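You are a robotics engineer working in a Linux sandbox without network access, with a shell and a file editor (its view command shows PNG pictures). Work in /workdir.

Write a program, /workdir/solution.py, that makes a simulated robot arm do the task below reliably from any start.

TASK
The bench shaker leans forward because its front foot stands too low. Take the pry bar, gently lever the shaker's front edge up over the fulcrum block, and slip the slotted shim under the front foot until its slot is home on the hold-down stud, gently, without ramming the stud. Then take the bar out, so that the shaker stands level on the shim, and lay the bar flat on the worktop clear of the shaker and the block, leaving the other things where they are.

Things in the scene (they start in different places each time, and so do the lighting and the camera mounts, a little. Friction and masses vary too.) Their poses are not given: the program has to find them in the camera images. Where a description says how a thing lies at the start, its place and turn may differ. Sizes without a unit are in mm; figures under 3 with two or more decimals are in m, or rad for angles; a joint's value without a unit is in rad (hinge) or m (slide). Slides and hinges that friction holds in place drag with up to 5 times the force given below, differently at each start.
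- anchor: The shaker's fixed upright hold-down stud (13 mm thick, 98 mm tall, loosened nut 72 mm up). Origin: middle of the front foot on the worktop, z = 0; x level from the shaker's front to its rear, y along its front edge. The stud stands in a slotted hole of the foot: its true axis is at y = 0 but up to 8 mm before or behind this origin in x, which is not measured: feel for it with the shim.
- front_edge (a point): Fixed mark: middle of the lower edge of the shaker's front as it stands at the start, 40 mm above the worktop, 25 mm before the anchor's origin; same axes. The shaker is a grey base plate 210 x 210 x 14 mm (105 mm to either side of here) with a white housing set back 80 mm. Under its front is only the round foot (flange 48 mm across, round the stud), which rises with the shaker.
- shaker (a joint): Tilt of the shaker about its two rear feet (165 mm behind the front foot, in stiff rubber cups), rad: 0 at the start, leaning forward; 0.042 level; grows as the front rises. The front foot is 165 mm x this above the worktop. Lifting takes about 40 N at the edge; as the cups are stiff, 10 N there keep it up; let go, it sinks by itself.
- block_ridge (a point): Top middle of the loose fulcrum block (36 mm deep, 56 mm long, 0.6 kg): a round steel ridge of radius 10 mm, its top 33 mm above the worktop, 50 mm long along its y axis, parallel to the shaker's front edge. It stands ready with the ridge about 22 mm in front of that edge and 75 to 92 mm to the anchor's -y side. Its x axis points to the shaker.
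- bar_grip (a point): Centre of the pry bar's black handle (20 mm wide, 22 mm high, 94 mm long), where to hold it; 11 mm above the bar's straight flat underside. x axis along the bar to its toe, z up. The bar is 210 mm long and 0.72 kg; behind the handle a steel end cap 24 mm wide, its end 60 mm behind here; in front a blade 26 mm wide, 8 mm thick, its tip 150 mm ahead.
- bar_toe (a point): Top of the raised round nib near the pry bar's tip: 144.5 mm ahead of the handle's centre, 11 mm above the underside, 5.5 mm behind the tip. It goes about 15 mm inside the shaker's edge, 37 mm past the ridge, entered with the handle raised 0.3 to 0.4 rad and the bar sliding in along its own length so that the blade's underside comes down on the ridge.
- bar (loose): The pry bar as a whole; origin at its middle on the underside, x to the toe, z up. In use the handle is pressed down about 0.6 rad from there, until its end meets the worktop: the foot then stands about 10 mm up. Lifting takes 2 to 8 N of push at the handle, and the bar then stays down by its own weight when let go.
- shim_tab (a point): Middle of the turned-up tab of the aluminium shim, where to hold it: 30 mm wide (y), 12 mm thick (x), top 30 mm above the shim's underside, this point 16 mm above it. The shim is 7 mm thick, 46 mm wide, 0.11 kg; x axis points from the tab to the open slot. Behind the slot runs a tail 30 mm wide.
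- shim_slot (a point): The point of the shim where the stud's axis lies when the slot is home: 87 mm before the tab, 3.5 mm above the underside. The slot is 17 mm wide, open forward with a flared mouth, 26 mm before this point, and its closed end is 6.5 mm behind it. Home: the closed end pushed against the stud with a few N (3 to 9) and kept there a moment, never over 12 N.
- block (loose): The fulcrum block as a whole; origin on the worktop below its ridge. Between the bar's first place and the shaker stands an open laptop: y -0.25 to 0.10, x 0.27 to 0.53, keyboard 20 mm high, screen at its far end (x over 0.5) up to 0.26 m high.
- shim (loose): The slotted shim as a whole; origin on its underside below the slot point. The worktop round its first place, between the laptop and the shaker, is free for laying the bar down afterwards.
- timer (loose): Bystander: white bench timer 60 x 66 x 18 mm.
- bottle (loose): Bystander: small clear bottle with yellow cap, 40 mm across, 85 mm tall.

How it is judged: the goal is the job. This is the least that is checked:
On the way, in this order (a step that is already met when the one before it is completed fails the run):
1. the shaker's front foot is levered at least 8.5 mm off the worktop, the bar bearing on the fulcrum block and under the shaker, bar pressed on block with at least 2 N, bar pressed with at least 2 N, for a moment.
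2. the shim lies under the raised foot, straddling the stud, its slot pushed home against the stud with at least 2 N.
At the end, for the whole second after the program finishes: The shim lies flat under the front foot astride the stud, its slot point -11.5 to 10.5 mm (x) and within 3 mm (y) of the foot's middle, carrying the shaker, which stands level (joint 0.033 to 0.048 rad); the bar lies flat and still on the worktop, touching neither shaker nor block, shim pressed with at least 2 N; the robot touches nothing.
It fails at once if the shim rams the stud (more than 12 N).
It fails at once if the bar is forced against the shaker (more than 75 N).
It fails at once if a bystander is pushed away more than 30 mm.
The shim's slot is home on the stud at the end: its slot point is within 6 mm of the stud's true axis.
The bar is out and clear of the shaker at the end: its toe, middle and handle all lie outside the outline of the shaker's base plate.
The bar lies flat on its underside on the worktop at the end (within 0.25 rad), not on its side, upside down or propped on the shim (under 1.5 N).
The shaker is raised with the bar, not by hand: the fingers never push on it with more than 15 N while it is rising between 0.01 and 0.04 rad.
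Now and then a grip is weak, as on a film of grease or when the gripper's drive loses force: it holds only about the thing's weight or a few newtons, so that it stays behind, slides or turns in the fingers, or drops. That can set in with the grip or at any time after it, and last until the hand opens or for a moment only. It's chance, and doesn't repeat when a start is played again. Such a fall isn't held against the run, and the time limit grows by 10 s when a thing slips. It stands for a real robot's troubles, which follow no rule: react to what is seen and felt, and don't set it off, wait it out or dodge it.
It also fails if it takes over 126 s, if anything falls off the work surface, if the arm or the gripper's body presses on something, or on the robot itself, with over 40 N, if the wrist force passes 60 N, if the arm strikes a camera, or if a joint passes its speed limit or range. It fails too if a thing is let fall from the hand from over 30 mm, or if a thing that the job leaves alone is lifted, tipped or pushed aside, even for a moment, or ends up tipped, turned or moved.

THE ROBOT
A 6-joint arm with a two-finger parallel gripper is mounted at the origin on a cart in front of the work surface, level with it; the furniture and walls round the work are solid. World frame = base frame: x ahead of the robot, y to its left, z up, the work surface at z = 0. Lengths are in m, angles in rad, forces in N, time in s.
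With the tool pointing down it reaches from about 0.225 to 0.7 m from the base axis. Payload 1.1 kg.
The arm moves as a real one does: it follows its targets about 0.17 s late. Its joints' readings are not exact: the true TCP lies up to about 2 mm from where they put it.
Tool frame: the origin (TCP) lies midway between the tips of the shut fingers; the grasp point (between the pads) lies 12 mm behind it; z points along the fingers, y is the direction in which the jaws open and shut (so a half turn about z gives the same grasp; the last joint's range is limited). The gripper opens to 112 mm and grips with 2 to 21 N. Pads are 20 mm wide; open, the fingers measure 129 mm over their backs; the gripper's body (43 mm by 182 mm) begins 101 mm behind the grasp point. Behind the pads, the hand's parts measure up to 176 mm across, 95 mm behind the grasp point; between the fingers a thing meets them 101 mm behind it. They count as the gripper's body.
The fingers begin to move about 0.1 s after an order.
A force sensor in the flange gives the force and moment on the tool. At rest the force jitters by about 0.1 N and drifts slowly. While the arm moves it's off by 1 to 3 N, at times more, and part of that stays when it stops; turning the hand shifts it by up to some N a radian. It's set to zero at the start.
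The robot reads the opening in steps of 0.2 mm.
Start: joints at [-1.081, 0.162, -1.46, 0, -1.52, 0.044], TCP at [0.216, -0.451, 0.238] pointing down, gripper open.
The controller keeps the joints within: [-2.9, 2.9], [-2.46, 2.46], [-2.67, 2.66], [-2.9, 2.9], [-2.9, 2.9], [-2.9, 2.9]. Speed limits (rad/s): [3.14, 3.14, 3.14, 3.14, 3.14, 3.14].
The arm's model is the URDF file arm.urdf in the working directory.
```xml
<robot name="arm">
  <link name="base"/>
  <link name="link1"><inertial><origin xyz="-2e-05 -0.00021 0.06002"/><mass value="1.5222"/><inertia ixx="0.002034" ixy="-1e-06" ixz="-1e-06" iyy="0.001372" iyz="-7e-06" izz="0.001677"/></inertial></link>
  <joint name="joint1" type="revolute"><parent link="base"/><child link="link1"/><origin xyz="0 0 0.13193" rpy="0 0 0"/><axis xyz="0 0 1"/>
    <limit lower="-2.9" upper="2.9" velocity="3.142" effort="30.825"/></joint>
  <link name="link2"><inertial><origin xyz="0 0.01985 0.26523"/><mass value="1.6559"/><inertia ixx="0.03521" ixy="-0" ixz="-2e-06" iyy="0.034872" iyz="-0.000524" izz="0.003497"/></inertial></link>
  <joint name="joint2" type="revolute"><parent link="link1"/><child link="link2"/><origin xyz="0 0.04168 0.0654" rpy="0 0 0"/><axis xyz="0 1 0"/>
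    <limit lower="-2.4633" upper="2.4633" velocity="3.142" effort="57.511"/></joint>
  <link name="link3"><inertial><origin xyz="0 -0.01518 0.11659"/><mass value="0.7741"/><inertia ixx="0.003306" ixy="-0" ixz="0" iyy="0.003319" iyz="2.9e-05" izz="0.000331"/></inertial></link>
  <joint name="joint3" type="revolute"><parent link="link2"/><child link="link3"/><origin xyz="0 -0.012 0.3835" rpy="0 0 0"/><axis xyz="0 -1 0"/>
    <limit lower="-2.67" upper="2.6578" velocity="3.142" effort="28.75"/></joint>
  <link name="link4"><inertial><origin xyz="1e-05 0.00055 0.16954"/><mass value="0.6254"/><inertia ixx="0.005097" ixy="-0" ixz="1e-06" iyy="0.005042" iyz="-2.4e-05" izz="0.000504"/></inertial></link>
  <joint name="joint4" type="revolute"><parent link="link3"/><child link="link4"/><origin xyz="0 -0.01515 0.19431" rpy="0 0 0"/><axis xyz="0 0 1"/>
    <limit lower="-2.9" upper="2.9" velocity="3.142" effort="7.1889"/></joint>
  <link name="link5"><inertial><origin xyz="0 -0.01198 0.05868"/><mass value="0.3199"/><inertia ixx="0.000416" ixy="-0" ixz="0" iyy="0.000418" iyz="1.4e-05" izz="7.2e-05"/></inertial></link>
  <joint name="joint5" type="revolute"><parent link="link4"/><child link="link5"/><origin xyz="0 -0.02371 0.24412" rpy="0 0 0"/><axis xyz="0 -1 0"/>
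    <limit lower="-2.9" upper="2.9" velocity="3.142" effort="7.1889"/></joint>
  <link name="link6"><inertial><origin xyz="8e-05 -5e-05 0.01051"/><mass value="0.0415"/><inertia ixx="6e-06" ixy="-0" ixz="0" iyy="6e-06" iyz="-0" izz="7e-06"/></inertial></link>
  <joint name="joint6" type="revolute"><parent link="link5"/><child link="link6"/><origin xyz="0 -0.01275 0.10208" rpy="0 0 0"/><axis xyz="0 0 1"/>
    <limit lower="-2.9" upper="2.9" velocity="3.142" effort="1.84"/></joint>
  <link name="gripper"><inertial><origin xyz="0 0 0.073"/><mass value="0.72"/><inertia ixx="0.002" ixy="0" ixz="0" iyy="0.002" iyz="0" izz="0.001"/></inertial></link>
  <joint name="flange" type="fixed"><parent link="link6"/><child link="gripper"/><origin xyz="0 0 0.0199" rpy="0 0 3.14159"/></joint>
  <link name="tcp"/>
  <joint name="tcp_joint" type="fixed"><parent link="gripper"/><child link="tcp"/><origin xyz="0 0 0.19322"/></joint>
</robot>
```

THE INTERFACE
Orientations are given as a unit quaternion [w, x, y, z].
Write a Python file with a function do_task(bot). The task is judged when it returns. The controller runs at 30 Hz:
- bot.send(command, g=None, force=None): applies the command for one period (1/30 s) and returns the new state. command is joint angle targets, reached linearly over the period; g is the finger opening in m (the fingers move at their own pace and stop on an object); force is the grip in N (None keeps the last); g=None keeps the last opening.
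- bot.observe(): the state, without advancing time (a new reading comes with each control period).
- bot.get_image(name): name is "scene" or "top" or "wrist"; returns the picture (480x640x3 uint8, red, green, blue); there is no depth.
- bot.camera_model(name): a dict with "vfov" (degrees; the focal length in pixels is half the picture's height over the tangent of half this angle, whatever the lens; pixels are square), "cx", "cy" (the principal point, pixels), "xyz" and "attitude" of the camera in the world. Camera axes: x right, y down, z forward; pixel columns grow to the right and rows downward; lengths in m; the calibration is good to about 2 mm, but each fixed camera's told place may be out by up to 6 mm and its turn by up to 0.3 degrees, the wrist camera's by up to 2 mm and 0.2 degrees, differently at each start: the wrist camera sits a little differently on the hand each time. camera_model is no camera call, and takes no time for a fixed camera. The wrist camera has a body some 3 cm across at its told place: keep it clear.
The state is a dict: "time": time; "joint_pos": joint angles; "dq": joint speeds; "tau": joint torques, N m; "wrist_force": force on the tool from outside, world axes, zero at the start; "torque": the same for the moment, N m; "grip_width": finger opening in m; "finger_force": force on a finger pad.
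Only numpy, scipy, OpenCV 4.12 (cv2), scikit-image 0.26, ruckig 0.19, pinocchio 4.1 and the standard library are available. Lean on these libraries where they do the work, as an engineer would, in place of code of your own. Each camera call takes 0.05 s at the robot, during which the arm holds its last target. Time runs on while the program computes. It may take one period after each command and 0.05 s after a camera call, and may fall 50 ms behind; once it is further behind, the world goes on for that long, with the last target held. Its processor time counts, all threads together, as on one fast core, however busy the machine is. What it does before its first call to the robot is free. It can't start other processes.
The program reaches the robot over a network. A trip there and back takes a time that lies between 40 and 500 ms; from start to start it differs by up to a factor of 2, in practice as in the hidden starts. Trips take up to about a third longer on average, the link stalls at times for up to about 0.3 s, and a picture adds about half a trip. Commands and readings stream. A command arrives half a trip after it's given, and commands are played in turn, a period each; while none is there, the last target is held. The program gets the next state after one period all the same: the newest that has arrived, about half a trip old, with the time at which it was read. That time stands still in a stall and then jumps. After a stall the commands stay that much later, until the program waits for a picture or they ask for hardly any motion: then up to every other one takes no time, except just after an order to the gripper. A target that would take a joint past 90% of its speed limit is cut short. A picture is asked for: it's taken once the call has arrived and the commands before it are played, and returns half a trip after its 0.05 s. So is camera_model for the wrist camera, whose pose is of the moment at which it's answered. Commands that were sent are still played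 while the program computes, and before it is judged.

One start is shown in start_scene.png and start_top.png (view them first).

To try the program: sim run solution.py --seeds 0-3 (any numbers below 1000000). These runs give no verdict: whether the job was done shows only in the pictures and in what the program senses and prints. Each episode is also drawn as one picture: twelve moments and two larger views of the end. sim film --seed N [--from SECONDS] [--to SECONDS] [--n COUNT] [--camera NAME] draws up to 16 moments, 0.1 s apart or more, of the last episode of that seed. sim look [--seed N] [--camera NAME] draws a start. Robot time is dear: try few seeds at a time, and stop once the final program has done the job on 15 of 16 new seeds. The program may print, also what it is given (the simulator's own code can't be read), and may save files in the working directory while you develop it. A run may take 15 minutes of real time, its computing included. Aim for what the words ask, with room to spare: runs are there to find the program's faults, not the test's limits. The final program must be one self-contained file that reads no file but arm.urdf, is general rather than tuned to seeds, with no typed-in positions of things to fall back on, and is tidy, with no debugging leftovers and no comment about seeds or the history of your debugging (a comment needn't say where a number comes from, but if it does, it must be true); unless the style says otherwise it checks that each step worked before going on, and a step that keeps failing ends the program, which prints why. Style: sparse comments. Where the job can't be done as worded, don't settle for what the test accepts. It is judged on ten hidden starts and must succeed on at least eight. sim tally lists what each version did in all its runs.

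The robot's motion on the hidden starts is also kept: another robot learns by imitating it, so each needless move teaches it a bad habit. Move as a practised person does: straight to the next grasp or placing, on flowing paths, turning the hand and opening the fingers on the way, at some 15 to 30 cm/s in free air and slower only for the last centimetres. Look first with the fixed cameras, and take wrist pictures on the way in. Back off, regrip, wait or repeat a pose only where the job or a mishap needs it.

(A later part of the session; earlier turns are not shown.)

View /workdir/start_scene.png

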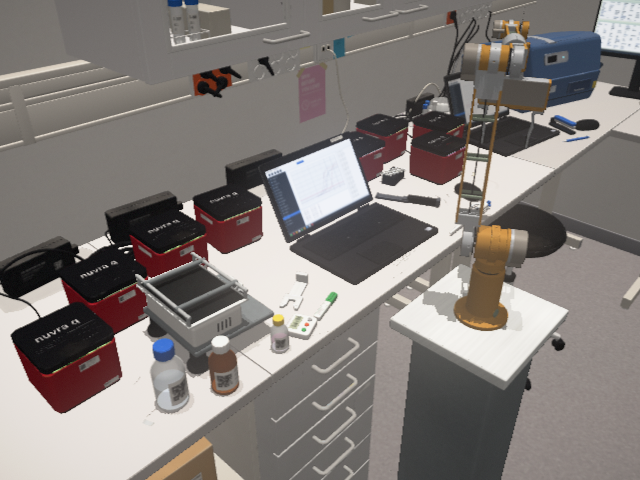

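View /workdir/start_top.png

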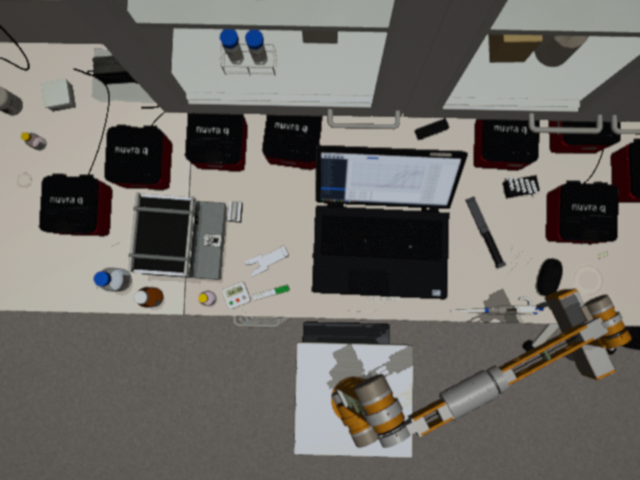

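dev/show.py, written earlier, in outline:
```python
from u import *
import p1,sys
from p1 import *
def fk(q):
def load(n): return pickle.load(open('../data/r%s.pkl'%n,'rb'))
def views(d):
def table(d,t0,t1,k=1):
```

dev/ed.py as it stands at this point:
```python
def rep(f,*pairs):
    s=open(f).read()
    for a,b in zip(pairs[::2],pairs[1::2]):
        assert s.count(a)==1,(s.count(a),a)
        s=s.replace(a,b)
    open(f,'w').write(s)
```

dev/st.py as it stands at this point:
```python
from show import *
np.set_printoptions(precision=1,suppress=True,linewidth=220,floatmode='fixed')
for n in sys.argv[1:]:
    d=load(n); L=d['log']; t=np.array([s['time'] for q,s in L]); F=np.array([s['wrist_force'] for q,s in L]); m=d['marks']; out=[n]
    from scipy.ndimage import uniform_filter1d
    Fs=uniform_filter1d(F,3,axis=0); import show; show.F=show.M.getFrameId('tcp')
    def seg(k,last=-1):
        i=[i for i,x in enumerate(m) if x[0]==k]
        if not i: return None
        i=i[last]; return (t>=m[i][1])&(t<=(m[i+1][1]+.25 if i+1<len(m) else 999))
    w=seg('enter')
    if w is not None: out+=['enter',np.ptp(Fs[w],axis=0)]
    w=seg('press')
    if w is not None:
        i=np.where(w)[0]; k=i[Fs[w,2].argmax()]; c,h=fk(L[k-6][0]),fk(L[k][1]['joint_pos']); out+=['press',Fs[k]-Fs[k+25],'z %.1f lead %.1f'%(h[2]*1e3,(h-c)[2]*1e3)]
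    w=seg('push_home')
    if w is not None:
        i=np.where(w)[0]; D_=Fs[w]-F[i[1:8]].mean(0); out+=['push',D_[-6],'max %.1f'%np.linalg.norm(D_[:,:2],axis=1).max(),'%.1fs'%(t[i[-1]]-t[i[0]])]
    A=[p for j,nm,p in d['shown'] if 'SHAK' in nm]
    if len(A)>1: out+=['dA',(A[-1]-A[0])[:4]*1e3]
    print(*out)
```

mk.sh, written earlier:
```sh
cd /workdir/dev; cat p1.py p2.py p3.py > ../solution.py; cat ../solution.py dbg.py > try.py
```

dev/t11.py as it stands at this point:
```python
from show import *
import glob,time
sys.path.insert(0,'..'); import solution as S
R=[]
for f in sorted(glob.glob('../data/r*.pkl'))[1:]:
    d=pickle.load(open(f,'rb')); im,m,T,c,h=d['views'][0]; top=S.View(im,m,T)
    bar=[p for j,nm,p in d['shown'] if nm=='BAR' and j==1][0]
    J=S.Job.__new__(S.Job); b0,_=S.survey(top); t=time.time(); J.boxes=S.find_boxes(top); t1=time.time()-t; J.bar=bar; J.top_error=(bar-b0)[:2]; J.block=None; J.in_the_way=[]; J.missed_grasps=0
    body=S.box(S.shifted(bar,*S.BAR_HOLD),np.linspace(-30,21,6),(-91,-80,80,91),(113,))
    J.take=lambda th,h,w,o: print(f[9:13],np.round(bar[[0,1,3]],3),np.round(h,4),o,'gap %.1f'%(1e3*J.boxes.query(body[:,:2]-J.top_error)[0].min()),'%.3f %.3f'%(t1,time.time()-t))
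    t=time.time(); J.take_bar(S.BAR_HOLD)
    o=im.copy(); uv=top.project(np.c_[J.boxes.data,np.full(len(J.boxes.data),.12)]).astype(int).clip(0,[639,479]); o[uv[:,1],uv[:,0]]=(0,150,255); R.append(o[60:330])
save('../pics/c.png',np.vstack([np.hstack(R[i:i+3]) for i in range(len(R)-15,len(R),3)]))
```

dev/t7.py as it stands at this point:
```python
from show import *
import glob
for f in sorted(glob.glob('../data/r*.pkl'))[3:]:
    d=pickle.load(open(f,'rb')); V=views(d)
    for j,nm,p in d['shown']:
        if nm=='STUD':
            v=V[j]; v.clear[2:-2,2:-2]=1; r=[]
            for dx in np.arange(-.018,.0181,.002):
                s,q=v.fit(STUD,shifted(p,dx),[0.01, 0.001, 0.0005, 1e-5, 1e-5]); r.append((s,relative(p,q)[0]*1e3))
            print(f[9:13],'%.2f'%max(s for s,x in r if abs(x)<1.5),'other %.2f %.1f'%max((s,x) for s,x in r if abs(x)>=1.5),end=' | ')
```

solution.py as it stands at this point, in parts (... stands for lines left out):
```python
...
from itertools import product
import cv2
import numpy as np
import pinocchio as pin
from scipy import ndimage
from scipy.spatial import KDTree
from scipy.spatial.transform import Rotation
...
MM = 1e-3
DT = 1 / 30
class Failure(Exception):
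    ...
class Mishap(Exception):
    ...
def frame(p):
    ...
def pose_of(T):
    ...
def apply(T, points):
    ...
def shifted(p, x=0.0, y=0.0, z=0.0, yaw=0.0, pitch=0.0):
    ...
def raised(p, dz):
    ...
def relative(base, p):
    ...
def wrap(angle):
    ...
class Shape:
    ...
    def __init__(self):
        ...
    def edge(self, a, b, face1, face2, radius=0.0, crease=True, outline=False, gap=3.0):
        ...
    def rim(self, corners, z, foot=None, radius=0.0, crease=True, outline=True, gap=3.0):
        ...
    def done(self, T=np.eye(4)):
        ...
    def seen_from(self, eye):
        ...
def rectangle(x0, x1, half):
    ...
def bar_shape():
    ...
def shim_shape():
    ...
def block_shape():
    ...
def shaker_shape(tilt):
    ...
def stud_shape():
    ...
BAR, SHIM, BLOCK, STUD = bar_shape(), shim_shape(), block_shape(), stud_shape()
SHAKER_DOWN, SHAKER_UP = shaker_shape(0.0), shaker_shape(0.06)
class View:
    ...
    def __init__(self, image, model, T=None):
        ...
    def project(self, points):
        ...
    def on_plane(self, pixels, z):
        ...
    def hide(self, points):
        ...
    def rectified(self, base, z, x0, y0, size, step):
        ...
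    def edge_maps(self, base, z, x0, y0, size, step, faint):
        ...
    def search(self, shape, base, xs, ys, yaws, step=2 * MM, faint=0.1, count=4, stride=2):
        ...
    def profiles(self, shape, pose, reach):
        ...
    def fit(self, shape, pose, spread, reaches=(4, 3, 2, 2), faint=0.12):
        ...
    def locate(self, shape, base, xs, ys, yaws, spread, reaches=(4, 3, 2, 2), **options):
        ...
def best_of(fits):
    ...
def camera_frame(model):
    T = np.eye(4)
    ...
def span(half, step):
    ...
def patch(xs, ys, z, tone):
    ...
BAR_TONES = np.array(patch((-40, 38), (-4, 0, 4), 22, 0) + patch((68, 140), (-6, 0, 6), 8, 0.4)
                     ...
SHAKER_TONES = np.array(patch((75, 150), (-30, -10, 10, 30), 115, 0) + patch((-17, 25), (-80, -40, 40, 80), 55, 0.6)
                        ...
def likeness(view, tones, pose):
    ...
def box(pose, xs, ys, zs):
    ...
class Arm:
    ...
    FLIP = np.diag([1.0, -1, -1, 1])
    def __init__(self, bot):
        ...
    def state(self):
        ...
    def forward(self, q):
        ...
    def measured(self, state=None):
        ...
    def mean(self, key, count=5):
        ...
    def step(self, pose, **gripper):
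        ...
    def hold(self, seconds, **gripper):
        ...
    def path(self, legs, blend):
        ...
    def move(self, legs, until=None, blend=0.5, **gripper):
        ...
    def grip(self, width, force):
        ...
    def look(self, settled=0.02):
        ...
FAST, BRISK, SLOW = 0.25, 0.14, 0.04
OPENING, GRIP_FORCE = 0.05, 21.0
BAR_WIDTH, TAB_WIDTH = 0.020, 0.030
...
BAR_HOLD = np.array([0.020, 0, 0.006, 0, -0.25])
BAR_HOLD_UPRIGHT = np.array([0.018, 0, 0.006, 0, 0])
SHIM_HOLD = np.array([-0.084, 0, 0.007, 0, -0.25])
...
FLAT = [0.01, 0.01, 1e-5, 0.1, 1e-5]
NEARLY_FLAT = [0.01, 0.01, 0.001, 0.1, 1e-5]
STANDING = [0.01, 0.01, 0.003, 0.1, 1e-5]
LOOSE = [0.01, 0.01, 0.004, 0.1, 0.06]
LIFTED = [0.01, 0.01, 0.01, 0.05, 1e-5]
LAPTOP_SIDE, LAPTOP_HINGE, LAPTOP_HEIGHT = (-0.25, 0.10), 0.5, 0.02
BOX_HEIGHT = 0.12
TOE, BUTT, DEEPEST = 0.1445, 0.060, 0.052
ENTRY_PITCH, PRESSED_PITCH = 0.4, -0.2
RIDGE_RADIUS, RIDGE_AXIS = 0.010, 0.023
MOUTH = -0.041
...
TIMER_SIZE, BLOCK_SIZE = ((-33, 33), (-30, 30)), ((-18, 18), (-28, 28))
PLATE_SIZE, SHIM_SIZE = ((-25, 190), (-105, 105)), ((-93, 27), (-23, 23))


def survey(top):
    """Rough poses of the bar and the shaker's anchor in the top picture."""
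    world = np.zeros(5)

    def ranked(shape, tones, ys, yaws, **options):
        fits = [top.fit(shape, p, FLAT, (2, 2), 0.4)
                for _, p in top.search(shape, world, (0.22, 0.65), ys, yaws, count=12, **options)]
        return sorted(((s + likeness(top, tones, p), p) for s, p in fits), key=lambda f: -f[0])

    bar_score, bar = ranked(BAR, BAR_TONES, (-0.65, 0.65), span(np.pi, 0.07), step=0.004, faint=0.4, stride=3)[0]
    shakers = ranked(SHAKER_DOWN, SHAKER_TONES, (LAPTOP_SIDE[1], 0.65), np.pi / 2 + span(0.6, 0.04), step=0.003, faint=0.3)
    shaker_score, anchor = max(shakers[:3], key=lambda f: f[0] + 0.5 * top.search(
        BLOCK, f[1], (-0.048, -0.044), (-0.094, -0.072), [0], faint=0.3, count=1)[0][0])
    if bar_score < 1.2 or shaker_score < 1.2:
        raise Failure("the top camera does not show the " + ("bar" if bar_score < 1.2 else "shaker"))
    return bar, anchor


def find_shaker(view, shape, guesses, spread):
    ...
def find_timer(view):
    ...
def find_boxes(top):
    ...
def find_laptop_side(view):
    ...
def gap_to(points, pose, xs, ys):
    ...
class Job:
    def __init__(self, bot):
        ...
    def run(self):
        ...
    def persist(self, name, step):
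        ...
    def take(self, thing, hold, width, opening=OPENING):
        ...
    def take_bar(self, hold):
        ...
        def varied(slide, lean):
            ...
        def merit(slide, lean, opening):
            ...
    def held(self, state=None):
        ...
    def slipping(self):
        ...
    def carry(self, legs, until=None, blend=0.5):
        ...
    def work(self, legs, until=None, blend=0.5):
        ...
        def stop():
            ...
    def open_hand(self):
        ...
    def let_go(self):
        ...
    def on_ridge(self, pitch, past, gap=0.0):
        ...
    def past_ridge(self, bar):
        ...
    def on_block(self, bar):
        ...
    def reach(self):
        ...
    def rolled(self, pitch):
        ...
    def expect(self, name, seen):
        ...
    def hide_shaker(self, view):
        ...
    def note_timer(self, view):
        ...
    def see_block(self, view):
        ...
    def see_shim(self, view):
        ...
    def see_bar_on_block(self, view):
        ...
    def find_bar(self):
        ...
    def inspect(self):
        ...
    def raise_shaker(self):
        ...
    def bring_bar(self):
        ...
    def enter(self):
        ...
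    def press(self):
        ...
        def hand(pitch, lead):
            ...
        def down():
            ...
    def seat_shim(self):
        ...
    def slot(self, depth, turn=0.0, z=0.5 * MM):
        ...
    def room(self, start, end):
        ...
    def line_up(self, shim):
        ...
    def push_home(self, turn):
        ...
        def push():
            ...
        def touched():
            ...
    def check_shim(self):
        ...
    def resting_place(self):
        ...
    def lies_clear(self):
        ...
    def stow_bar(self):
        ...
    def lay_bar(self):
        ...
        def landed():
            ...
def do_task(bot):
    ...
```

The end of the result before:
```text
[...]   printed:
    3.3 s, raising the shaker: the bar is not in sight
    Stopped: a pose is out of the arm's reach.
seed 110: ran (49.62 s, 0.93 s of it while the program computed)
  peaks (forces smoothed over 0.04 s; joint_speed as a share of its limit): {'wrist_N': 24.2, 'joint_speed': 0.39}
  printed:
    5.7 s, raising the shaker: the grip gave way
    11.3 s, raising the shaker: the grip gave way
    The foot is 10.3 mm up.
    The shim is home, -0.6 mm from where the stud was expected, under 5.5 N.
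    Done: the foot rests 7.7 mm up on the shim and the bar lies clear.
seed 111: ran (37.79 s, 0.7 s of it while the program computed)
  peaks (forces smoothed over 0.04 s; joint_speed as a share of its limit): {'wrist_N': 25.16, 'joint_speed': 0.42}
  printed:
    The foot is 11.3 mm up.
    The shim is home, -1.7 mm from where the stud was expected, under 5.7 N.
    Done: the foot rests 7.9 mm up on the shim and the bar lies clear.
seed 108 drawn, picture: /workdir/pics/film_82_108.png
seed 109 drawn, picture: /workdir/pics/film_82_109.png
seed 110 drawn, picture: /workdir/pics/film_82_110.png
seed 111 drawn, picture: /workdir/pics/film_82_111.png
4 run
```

```bash
cd /workdir; sim run dev/try.py --seeds 109 | tee /tmp/o | grep -v drawn; cd dev; p=$(grep -o 'data/r[0-9]*' /tmp/o | cut -c7-); python3 show.py $p
```

View /workdir/pics/a.png

```text
seed 109: ran (10.6 s, 0.33 s of it while the program computed)
  peaks (forces smoothed over 0.04 s; joint_speed as a share of its limit): {'wrist_N': 7.3, 'joint_speed': 0.51}
  printed:
    3.3 s, raising the shaker: the bar is not in sight
    Stopped: a pose is out of the arm's reach.
    data/r3691.pkl hold=[ 0.02   0.     0.006 -0.    -0.25 ]
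    1bar:0.36 2bar:0.62
1 run
find_bar 0.6
  v1 BAR 0.36 [ 0.5797 -0.2887 -0.0001 -2.6431  0.    ] rel [-0.0223 -0.009  -0.0001  0.0202  0.    ]
let_go 3.3
find_bar 3.3
  v2 BAR 0.60 [ 0.4853 -0.3368  0.0002 -2.6773  0.0394] rel [ 0.0837 -0.0097  0.0002 -0.014   0.0394]
  v2 BAR 0.61 [ 0.487  -0.3359  0.0066 -2.6763  0.0507] rel [ 0.0818 -0.0098 -0.0034 -0.0129  0.0507]
  v2 BAR 0.53 [ 0.4861 -0.3362  0.0129 -2.6774  0.0246] rel [ 0.0826 -0.0099 -0.0071 -0.0141  0.0246]
  v2 BAR 0.62 [ 0.4871 -0.3358  0.0073 -2.6759  0.0616] rel [-0.0002 -0.      0.0006  0.0003  0.0109]
  v2 BAR 0.62 [ 0.4871 -0.3358  0.0072 -2.6758  0.0664] rel [ 0.      0.     -0.      0.0001  0.0048]
  v2 BAR 0.62 [ 0.4871 -0.3358  0.0072 -2.6758  0.0683] rel [-0.     -0.      0.      0.      0.0018]
take 4.6
bring_bar 7.2
```

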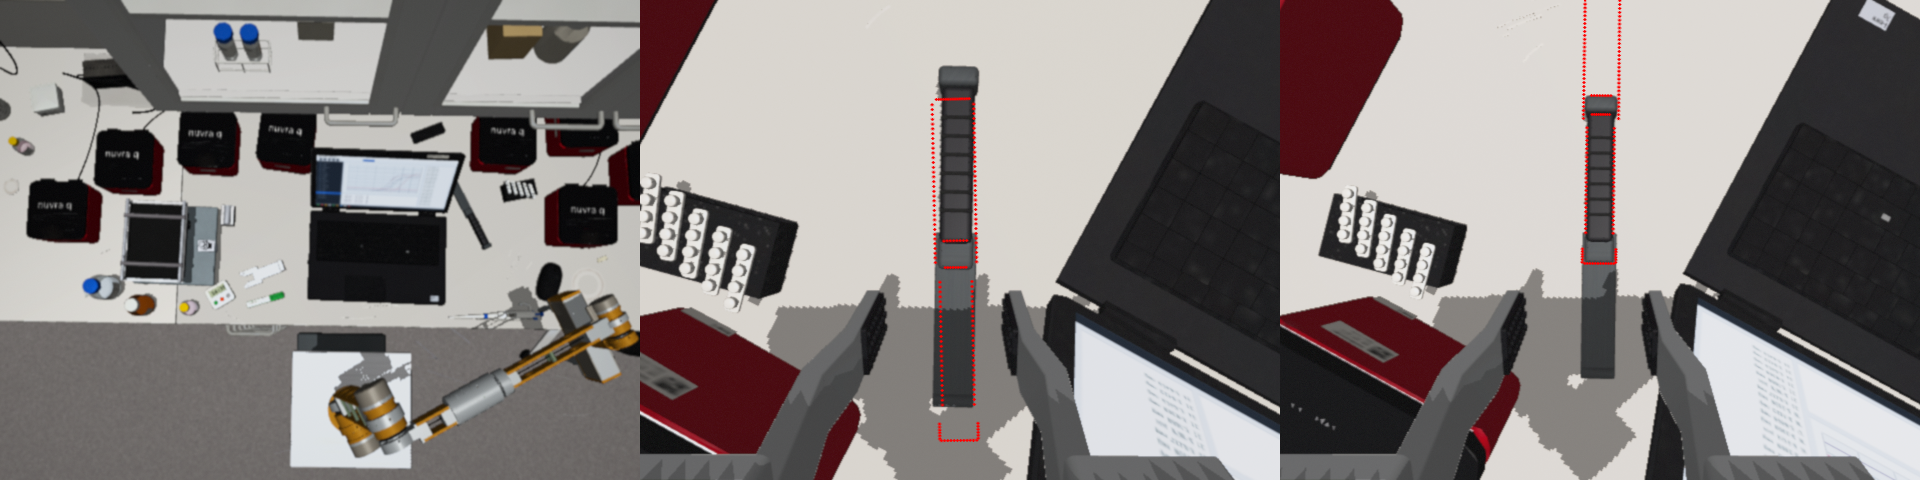

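```bash
cd /workdir; time sim look --seed 200 --camera top; ls -t pics | head -3; python3 -c "
import cv2,glob,os
f=max(glob.glob('pics/*'),key=os.path.getmtime); print(f,cv2.imread(f).shape)"; cd dev; python3 - <<'E'
from show import *
sys.path.insert(0,'..'); import solution as S
np.set_printoptions(precision=3,suppress=True)
im,m,T,c,h=load('3691')['views'][0]; top=S.View(im,m,T)
for s0,p in top.search(S.BAR,np.zeros(5),(0.22,0.65),(-.65,.65),span(np.pi,.07),count=12,step=.004,faint=.4,stride=3):
    s,q=top.fit(S.BAR,p,S.FLAT,(2,2),.4); print('%.2f %.2f %.2f'%(s0,s,S.likeness(top,S.BAR_TONES,q)),q)
for p in ([.47,-.345,0,.47,0],):
    s,q=top.fit(S.BAR,p,S.FLAT,(4,3,2,2),.4); print('%.2f %.2f'%(s,S.likeness(top,S.BAR_TONES,q)),q)
save('../pics/c.png',cv2.resize(im[140:290,400:550],None,fx=5,fy=5,interpolation=cv2.INTER_CUBIC))
E
```

View /workdir/pics/c.png

```text
picture: /workdir/pics/look_6.png
look_6.png
b.png
a.png
pics/look_6.png (480, 640, 3)
0.70 0.53 -0.04 [ 0.53  -0.041 -0.    -1.619  0.   ]
0.69 0.53 -0.11 [ 0.527 -0.128 -0.     1.566  0.   ]
0.68 0.69 0.70 [0.468 0.432 0.    3.103 0.   ]
0.67 0.67 0.73 [ 0.468  0.432  0.    -3.155  0.   ]
0.66 0.49 -0.04 [ 0.53  -0.03  -0.    -1.616  0.   ]
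0.66 0.53 0.16 [ 0.528 -0.084 -0.    -1.606 -0.   ]
0.65 0.50 0.12 [ 0.527 -0.149 -0.     1.563  0.   ]
0.65 0.48 -0.00 [ 0.53  -0.056 -0.    -1.62   0.   ]
0.65 0.48 -0.10 [ 0.528 -0.111 -0.     1.578  0.   ]
0.65 0.60 0.82 [ 0.564 -0.307  0.    -2.663  0.   ]
0.64 0.51 0.14 [ 0.527 -0.172 -0.     1.499  0.   ]
0.63 0.48 0.13 [ 0.531 -0.008 -0.    -1.619  0.   ]
0.59 0.94 [ 0.47  -0.357 -0.     0.469 -0.   ]

real	0m2.588s
user	0m0.024s
sys	0m0.004s
```

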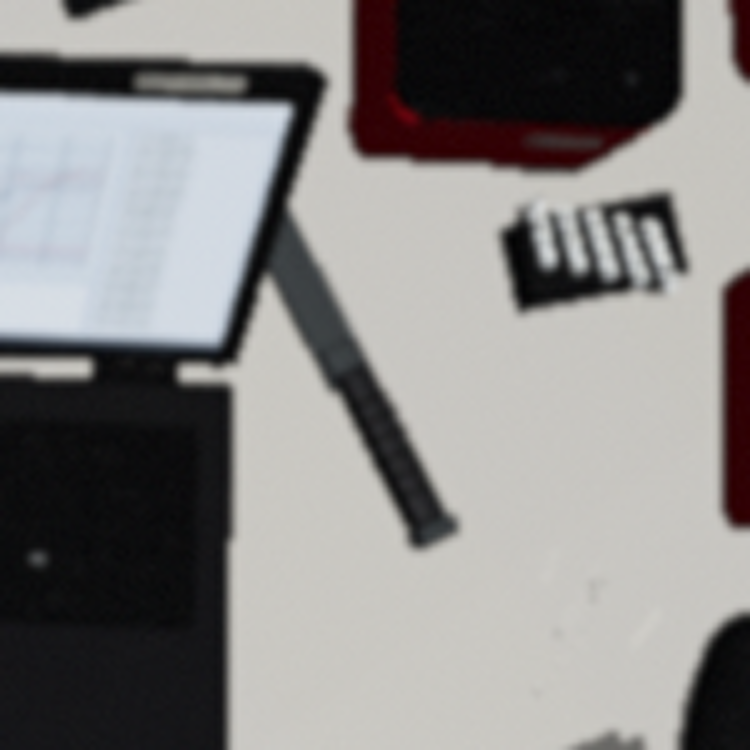

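```bash
cd /workdir; mkdir -p data/tops; for s in $(seq 200 279); do f=$(sim look --seed $s --camera top | awk '{print $2}'); mv $f data/tops/$s.png; done; cd dev; python3 - <<'E'
from ed import rep
rep('p3.py',
'''    def ranked(shape, tones, ys, yaws, **options):
        fits = [top.fit(shape, p, FLAT, (2, 2), 0.4)
                for _, p in top.search(shape, world, (0.22, 0.65), ys, yaws, count=12, **options)]
        return sorted(((s + likeness(top, tones, p), p) for s, p in fits), key=lambda f: -f[0])

    bar_score, bar = ranked(BAR, BAR_TONES, (-0.65, 0.65), span(np.pi, 0.07), step=0.004, faint=0.4, stride=3)[0]
    shakers = ranked(SHAKER_DOWN, SHAKER_TONES, (LAPTOP_SIDE[1], 0.65), np.pi / 2 + span(0.6, 0.04), step=0.003, faint=0.3)
''','''    def candidates(shape, ys, yaws, **options):
        return [p for _, p in top.search(shape, world, (0.22, 0.65), ys, yaws, count=12, **options)]

    def ranked(shape, tones, poses):
        fits = [top.fit(shape, p, FLAT, (2, 2), 0.4) for p in poses]
        return sorted(((s + likeness(top, tones, p), p) for s, p in fits), key=lambda f: -f[0])

    # The screen may hide the bar's tip, so the best line is searched along, both ways round.
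    bars = candidates(BAR, (-0.65, LAPTOP_SIDE[0]), span(np.pi, 0.07), step=0.004, faint=0.4, stride=3)
    line = shifted(ranked(BAR, BAR_TONES, bars)[0][1], 0.045)
    bars = [shifted(line, x, yaw=yaw) for x in span(0.1, 0.004) for yaw in (0, np.pi)]
    bars.sort(key=lambda p: -likeness(top, BAR_TONES, p))
    bar_score, bar = ranked(BAR, BAR_TONES, bars[:5])[0]
    shakers = candidates(SHAKER_DOWN, (LAPTOP_SIDE[1], 0.65), np.pi / 2 + span(0.6, 0.04), step=0.003, faint=0.3)
    shakers = ranked(SHAKER_DOWN, SHAKER_TONES, shakers)
''','''    if bar_score < 1.2 or shaker_score < 1.2:
        raise Failure("the top camera does not show the " + ("bar" if bar_score < 1.2 else "shaker"))
''','''    if bar_score < 1.1 or shaker_score < 1.1:
        raise Failure("the top camera does not show the " + ("bar" if bar_score < 1.1 else "shaker"))
''')
E
sh mk.sh; cat > t13.py <<'E'
from show import *
import glob,time,sys
sys.path.insert(0,'..'); import solution as S
src=open('../solution.py').read().replace("    return bar, anchor\n","    return bar, anchor, bar_score, shaker_score\n"); G={}; exec(src,G)
np.set_printoptions(precision=3,suppress=True)
e=[]
for f in sorted(glob.glob('../data/r*.pkl'))[1:]:
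    d=pickle.load(open(f,'rb')); im,m,T,c,h=d['views'][0]; t=time.time(); b,a,sb,sa=G['survey'](G['View'](im,m,T)); t=time.time()-t
    bar=[p for j,nm,p in d['shown'] if nm=='BAR' and j==1][0]; e.append((f[9:13],round(sb,2),(relative(bar,b)[[0,1,3]]*1e3).round().tolist()))
print(e,t,b)
R=[];O=[]
for f in sorted(glob.glob('../data/tops/*.png')):
    im=cv2.imread(f)[...,::-1].copy(); v=G['View'](im,m,T)
    try: b,a,sb,sa=G['survey'](v)
    except Exception as x: print(f,x); continue
    O.append([int(f[-7:-4]),*b[[0,1,3]],sb,*a[[0,1,3]],sa]); o=draw(im,v,[(S.BAR,b),(S.SHAKER_DOWN,a)],1); cv2.putText(o,f[-7:-4],(340,260),0,.6,(255,255,0))
    R.append(np.hstack([o[170:320,170:300],o[170:320,335:380],o[150:300,430:560]]))
O=np.array(O); print(O.min(0),O.max(0),sep='\n'); print(O[np.argsort(O[:,4])[:4]]); print(O[np.argsort(O[:,8])[:4]])
while len(R)%12: R.append(R[0]*0)
k=len(R)//2
for n,Q in(('c',R[:k]),('d',R[k:])): save('../pics/%s.png'%n,np.vstack([np.hstack(Q[i:i+6]) for i in range(0,len(Q),6)]))
E
python3 t13.py
```

View /workdir/pics/c.png

View /workdir/pics/d.png

```text
[('1783', np.float64(1.86), [-1.0, 16.0, -15.0]), ('1803', np.float64(1.84), [-4.0, 7.0, -15.0]), ('1823', np.float64(1.81), [-6.0, 6.0, 2.0]), ('1940', np.float64(1.86), [0.0, 15.0, -10.0]), ('1943', np.float64(1.81), [1.0, -2.0, -5.0]), ('1944', np.float64(1.83), [-8.0, 8.0, -7.0]), ('1945', np.float64(1.87), [6.0, 5.0, -1.0]), ('2106', np.float64(1.81), [-1.0, 2.0, -4.0]), ('2108', np.float64(1.82), [5.0, 8.0, -7.0]), ('2111', np.float64(1.85), [2.0, 9.0, -10.0]), ('2114', np.float64(1.81), [-5.0, 8.0, 0.0]), ('2204', np.float64(1.89), [4.0, 8.0, -10.0]), ('2206', np.float64(1.78), [3.0, 11.0, -1.0]), ('2208', np.float64(1.74), [0.0, 11.0, -12.0]), ('2213', np.float64(1.88), [2.0, 8.0, -1.0]), ('2380', np.float64(1.85), [-7.0, 8.0, -0.0]), ('2382', np.float64(1.88), [2.0, 8.0, -1.0]), ('2384', np.float64(1.87), [-1.0, -0.0, -4.0]), ('2386', np.float64(1.8), [6.0, 13.0, 1.0]), ('2526', np.float64(1.83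), [6.0, 12.0, -5.0]), ('2527', np.float64(1.74), [0.0, -4.0, 5.0]), ('2528', np.float64(1.86), [8.0, 9.0, -2.0]), ('2529', np.float64(1.85), [-1.0, 3.0, -12.0]), ('2581', np.float64(1.76), [1.0, 2.0, -14.0]), ('2589', np.float64(1.88), [-3.0, 15.0, -4.0]), ('2597', np.float64(1.86), [-4.0, 4.0, -5.0]), ('2600', np.float64(1.85), [-4.0, 12.0, -5.0]), ('2864', np.float64(1.74), [1.0, -3.0, 7.0]), ('2865', np.float64(1.87), [3.0, 2.0, -6.0]), ('2868', np.float64(1.85), [-1.0, 3.0, -11.0]), ('3068', np.float64(1.8), [9.0, 5.0, -2.0]), ('3215', np.float64(1.8), [9.0, 5.0, -2.0]), ('3409', np.float64(1.83), [-4.0, 3.0, -7.0]), ('3524', np.float64(1.83), [-4.0, 3.0, -7.0]), ('3691', np.float64(1.6), [113.0, 8.0, 3115.0])] 0.11086106300354004 [ 0.484 -0.349 -0.     0.472  0.   ]
[200.      0.364  -0.454  -0.178   1.691   0.396   0.3     1.483   1.545]
[279.      0.5    -0.302   0.583   1.898   0.483   0.43    1.716   1.875]
[[247.      0.465  -0.371   0.583   1.691   0.43    0.357   1.566   1.684]
 [211.      0.448  -0.336   0.333   1.692   0.44    0.384   1.602   1.746]
 [274.      0.436  -0.337   0.246   1.704   0.455   0.3     1.597   1.723]
 [214.      0.481  -0.359   0.485   1.706   0.422   0.319   1.653   1.849]]
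[[223.      0.387  -0.447   0.14    1.74    0.406   0.319   1.536   1.545]
 [248.      0.392  -0.382   0.29    1.842   0.429   0.358   1.648   1.546]
 [279.      0.371  -0.38    0.455   1.769   0.396   0.412   1.586   1.551]
 [257.      0.369  -0.37    0.197   1.763   0.446   0.382   1.663   1.564]]
```

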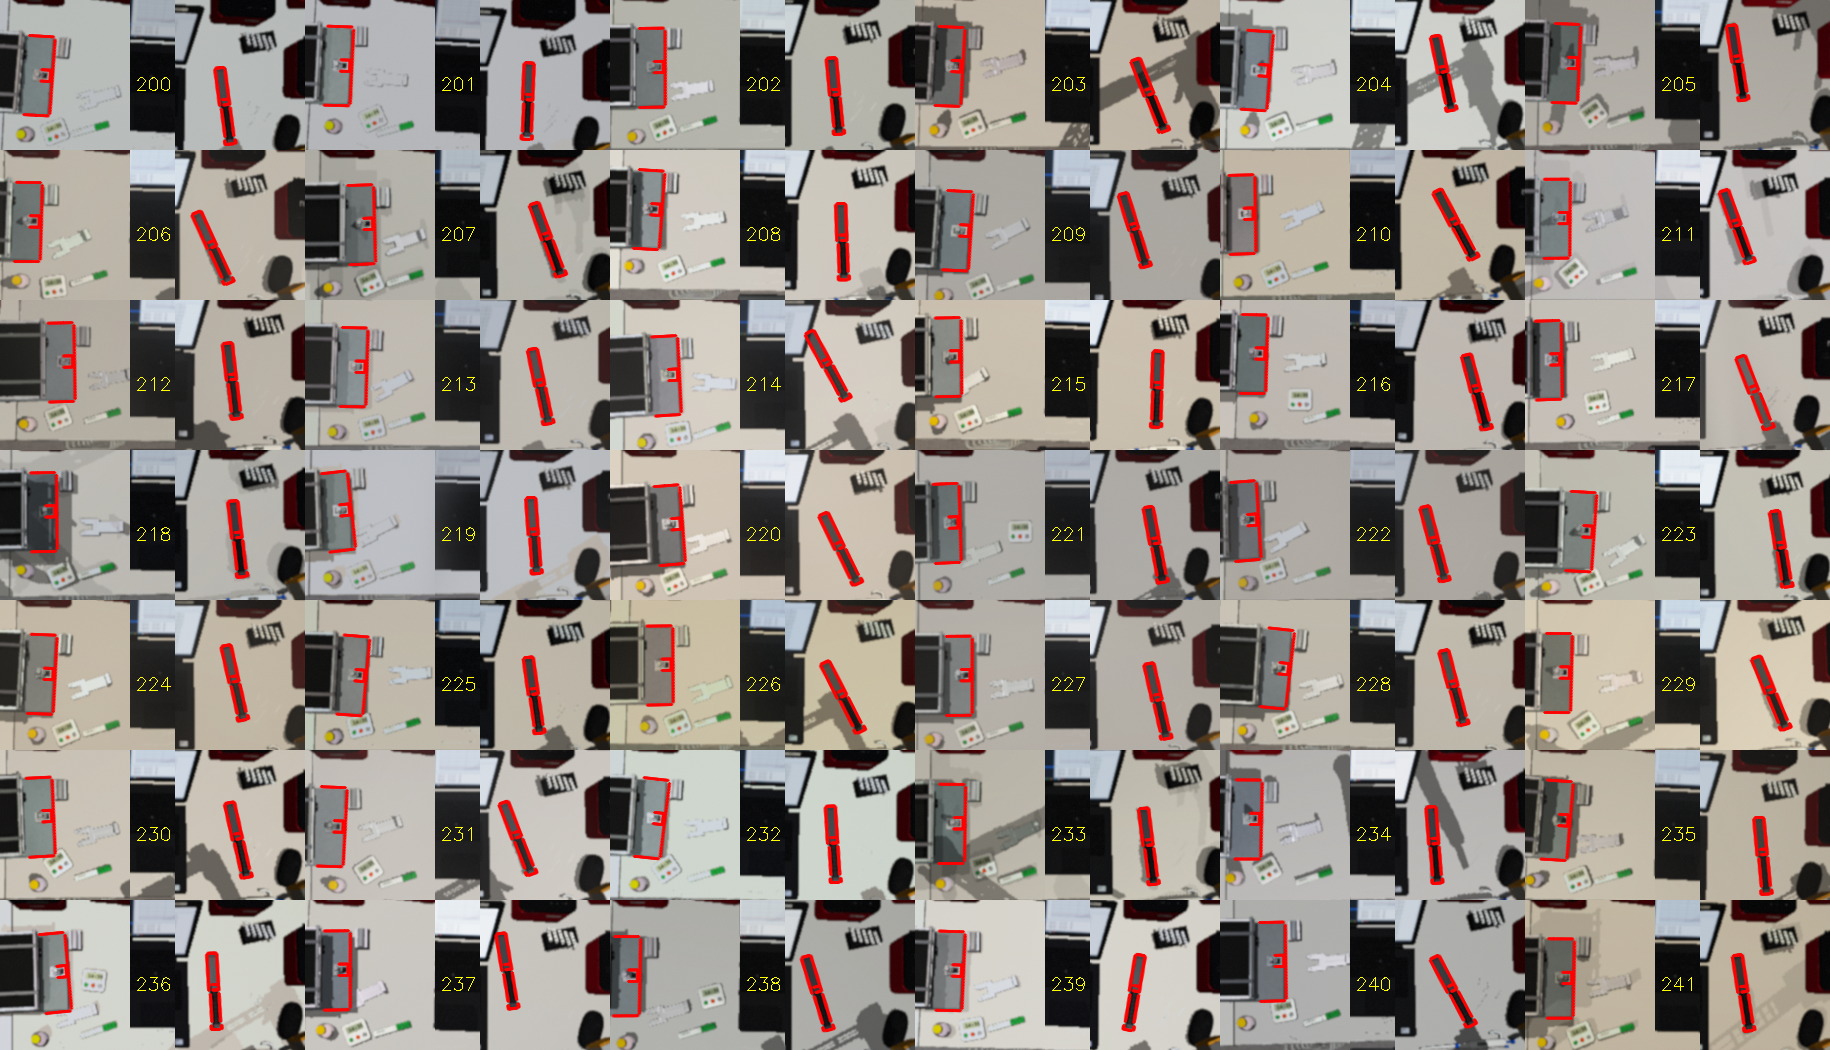

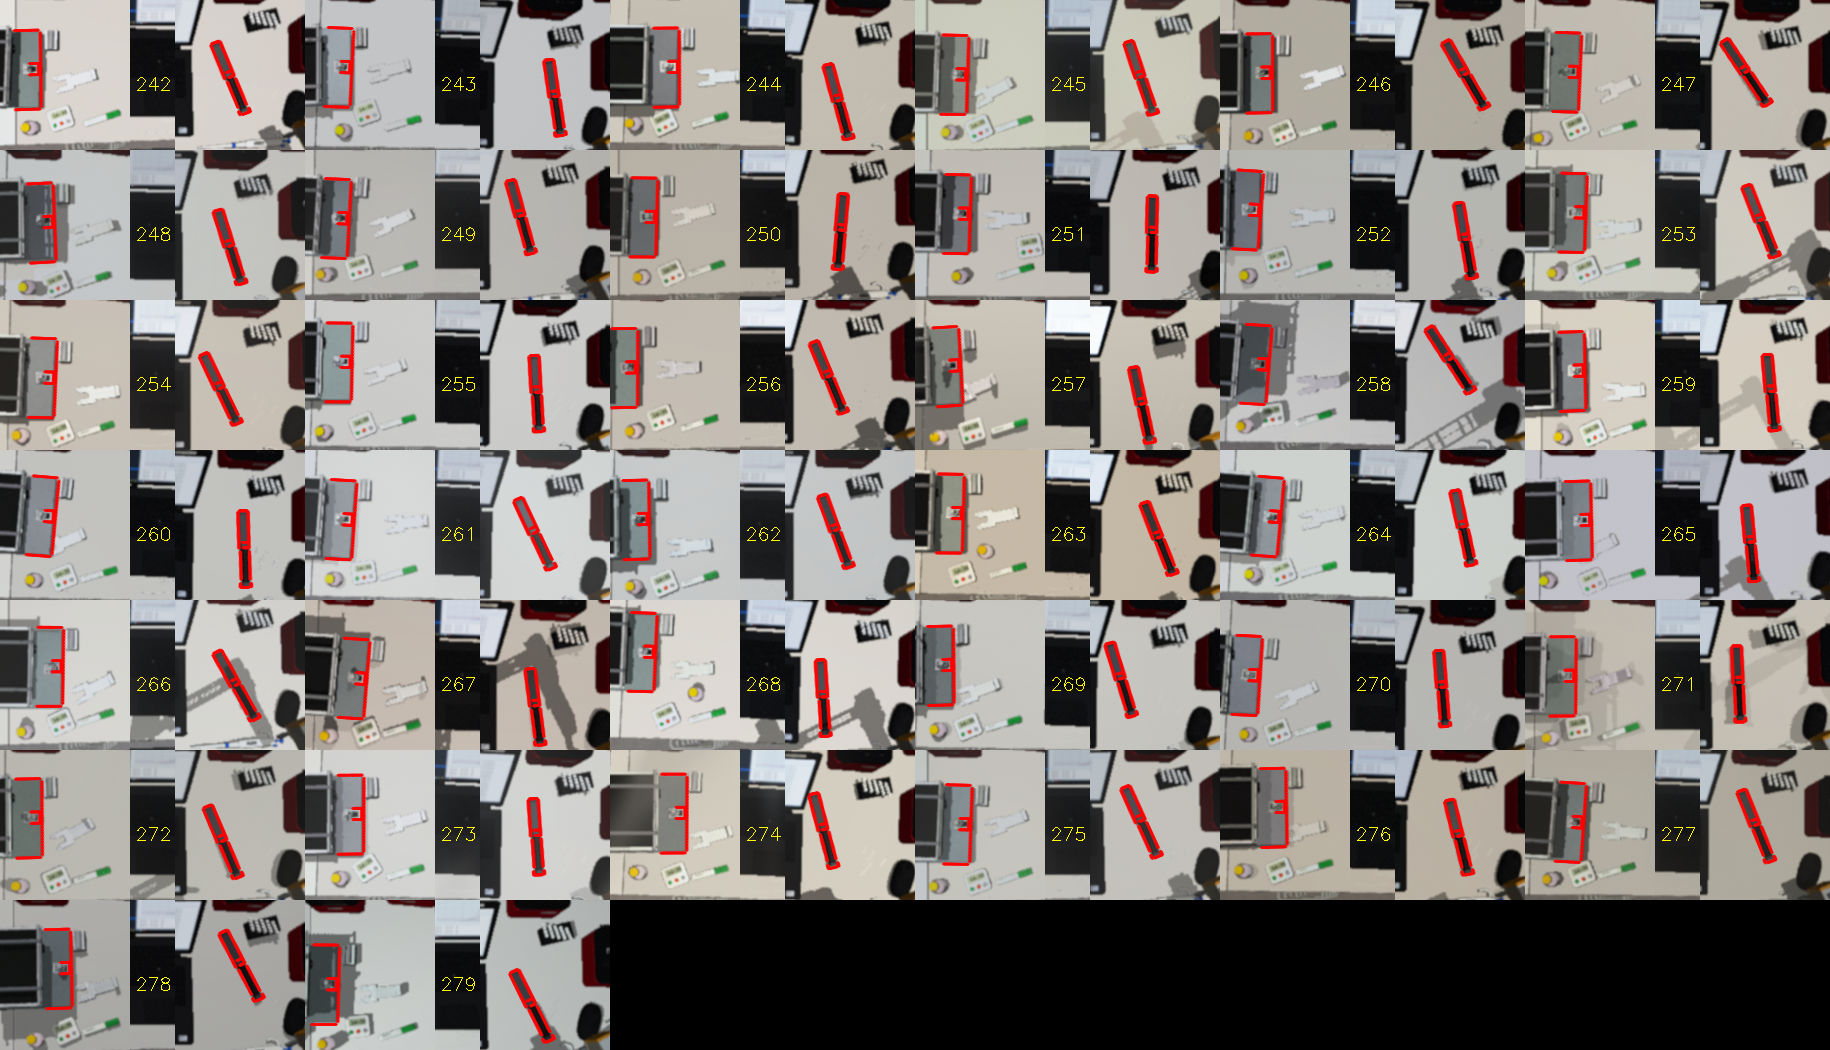

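```bash
cd /workdir; for s in 109 236 268 240 265 274; do sim run dev/try.py --seeds $s > /tmp/o$s & done; wait; cat /tmp/o{109,236,268,240,265,274} | tee /tmp/o | grep -v drawn; cd dev; python3 st.py $(grep -o 'data/r[0-9]*' /tmp/o | cut -c7-); cd ..; sim tally | tail -4
```

```text
seed 109: ran (38.8 s, 0.67 s of it while the program computed)
  peaks (forces smoothed over 0.04 s; joint_speed as a share of its limit): {'wrist_N': 24.27, 'joint_speed': 0.36}
  printed:
    The foot is 10.5 mm up.
    The shim is home, -0.6 mm from where the stud was expected, under 5.2 N.
    Done: the foot rests 7.5 mm up on the shim and the bar lies clear.
    data/r4802.pkl hold=[ 0.02   0.     0.006 -0.    -0.25 ] reach=39.5 timer=[[-36.0, 125.0, -2576.0], [-35.0, 125.0, -2574.0]] stud=4.2 turn=0.0 home=[-0.5681 -0.7298 -3.3801]
    1bar:0.94 2bar:0.91 2shak:0.96 2bloc:0.88 3shak:0.89 3stud:0.81 3shim:0.83 4shim:0.87 5bar:0.89 5shim:0.82 6shak:0.88 6stud:0.87 6bar:0.80
1 run
seed 236: ran (53.08 s, 0.91 s of it while the program computed)
  peaks (forces smoothed over 0.04 s; joint_speed as a share of its limit): {'wrist_N': 24.37, 'joint_speed': 0.6}
  printed:
    The foot is 10.4 mm up.
    29.3 s, seating the shim: the stud was not felt
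    The shim is home, +0.1 mm from where the stud was expected, under 6.3 N.
    Done: the foot rests 8.0 mm up on the shim and the bar lies clear.
    data/r4801.pkl hold=[ 0.02   0.     0.006 -0.    -0.25 ] reach=38.1 timer=[[-92.0, 24.0, 2988.0], [-107.0, 11.0, 2760.0], [-111.0, 5.0, 2582.0]] stud=1.6 turn=-0.85 home=[   1.1985   -0.4698 -769.1643]
    1bar:0.94 2bar:0.90 2shak:0.96 2bloc:0.86 3shak:0.88 3stud:0.78 3shim:0.79 4shim:0.93 5shak:0.86 5stud:0.79 5shim:0.89 6bar:0.84 6shim:0.16 7shak:0.92 7stud:0.75 7bar:0.93
1 run
seed 268: ran (38.79 s, 0.74 s of it while the program computed)
  peaks (forces smoothed over 0.04 s; joint_speed as a share of its limit): {'wrist_N': 24.45, 'joint_speed': 0.39}
  printed:
    The foot is 9.7 mm up.
    The shim is home, +0.4 mm from where the stud was expected, under 5.1 N.
    Done: the foot rests 6.5 mm up on the shim and the bar lies clear.
    data/r4778.pkl hold=[ 0.02   0.     0.006 -0.    -0.25 ] reach=38.0 timer=[[-52.0, 170.0, -2689.0], [-50.0, 170.0, -2693.0]] stud=8.3 turn=0.0 home=[ 0.4457 -0.6955 -1.5595]
    1bar:0.95 2bar:0.90 2shak:0.95 2bloc:0.91 3shak:0.90 3stud:0.93 3shim:0.77 4shim:0.88 5bar:0.90 5shim:0.74 6shak:0.91 6stud:0.94 6bar:0.86
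1 run
seed 240: ran (42.71 s, 0.72 s of it while the program computed)
  peaks (forces smoothed over 0.04 s; joint_speed as a share of its limit): {'wrist_N': 25.13, 'joint_speed': 0.48}
  printed:
    The foot is 11.2 mm up.
    The shim is home, -1.0 mm from where the stud was expected, under 6.0 N.
    Done: the foot rests 8.0 mm up on the shim and the bar lies clear.
    data/r4793.pkl hold=[ 0.02   0.     0.006 -0.    -0.25 ] reach=40.2 timer=[[-19.0, 128.0, -2977.0], [-18.0, 128.0, -2970.0]] stud=3.2 turn=0.0 home=[-0.9319 -0.8905 -1.9925]
    1bar:0.95 2bar:0.91 2shak:0.95 2bloc:0.90 3shak:0.90 3stud:0.76 3shim:0.79 4shim:0.86 5bar:0.88 5shim:0.74 6shak:0.87 6stud:0.89 6bar:0.52
1 run
seed 265: ran (39.38 s, 0.72 s of it while the program computed)
  peaks (forces smoothed over 0.04 s; joint_speed as a share of its limit): {'wrist_N': 24.35, 'joint_speed': 0.38}
  printed:
    The foot is 10.8 mm up.
    The shim is home, -0.3 mm from where the stud was expected, under 5.6 N.
    Done: the foot rests 7.7 mm up on the shim and the bar lies clear.
    data/r4797.pkl hold=[ 0.02   0.     0.006 -0.    -0.25 ] reach=39.7 timer=[[-19.0, 162.0, -2768.0], [-18.0, 162.0, -2767.0]] stud=7.7 turn=0.0 home=[-0.1706 -0.8264 -3.7949]
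    1bar:0.94 2bar:0.94 2shak:0.97 2bloc:0.91 3shak:0.92 3stud:0.95 3shim:0.75 4shim:0.92 5bar:0.88 5shim:0.86 6shak:0.91 6stud:0.95 6bar:0.95
1 run
seed 274: ran (41.82 s, 0.66 s of it while the program computed)
  peaks (forces smoothed over 0.04 s; joint_speed as a share of its limit): {'wrist_N': 27.68, 'joint_speed': 0.49}
  printed:
    The foot is 11.9 mm up.
    The shim is home, -0.6 mm from where the stud was expected, under 5.8 N.
    Done: the foot rests 7.6 mm up on the shim and the bar lies clear.
    data/r4782.pkl hold=[ 0.02   0.     0.006 -0.    -0.25 ] reach=45.1 timer=[[7.0, 165.0, -2779.0], [10.0, 165.0, -2781.0]] stud=3.9 turn=0.0 home=[-0.5136 -0.4227 -0.8804]
    1bar:0.95 2bar:0.90 2shak:0.89 2bloc:0.89 3shak:0.88 3stud:0.76 3shim:0.79 4shim:0.80 5bar:0.86 5shim:0.68 6shak:0.91 6stud:0.90 6bar:0.88
1 run
4802 enter [1.6 3.0 1.7] press [-4.9 -3.1 24.6] z 20.7 lead 16.9 push [ 0.4 -5.6  2.5] max 5.8 4.8s dA [ 0.3 -0.9 -2.8 -1.5]
4801 enter [1.4 3.0 2.0] press [-5.5 -2.2 24.4] z 18.7 lead 12.3 push [-6.3 -2.6  0.3] max 6.8 4.1s dA [ 0.4 -1.1 -2.3 -0.0]
4778 enter [1.7 2.8 1.7] press [-4.6 -4.0 24.4] z 19.6 lead 10.8 push [ 0.3 -4.8  1.9] max 5.0 5.2s dA [-0.4 -1.5 -3.9  0.5]
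4793 enter [2.3 2.3 2.9] press [-4.9 -2.7 25.6] z 18.7 lead 3.2 push [ 0.3 -6.1  1.8] max 6.5 4.9s dA [ 0.3 -0.9 -2.2 -1.8]
4797 enter [2.0 2.1 2.1] press [-5.0 -3.0 23.6] z 19.4 lead 19.7 push [ 0.3 -5.5  1.7] max 5.6 5.0s dA [ 0.5 -0.8 -2.6 -0.8]
4782 enter [2.7 3.0 1.0] press [-6.3 -2.7 27.8] z 19.4 lead 4.6 push [ 0.2 -6.1  1.6] max 6.2 4.9s dA [ 0.8 -0.9 -2.7 -1.2]
version 26, solution.py: 4 runs, on seeds 108-111; peak wrist force 26 N, highest fall 0 mm, largest shift of a thing to be left alone 0 mm
version 27, dev/try.py: 1 runs, on seeds 109; peak wrist force 7 N, highest fall 0 mm, largest shift of a thing to be left alone 0 mm
version 28, dev/try.py: 6 runs, on seeds 109,236,240,265,268,274; peak wrist force 28 N, highest fall 0 mm, largest shift of a thing to be left alone 27 mm
The program as it stands hasn't run.
```

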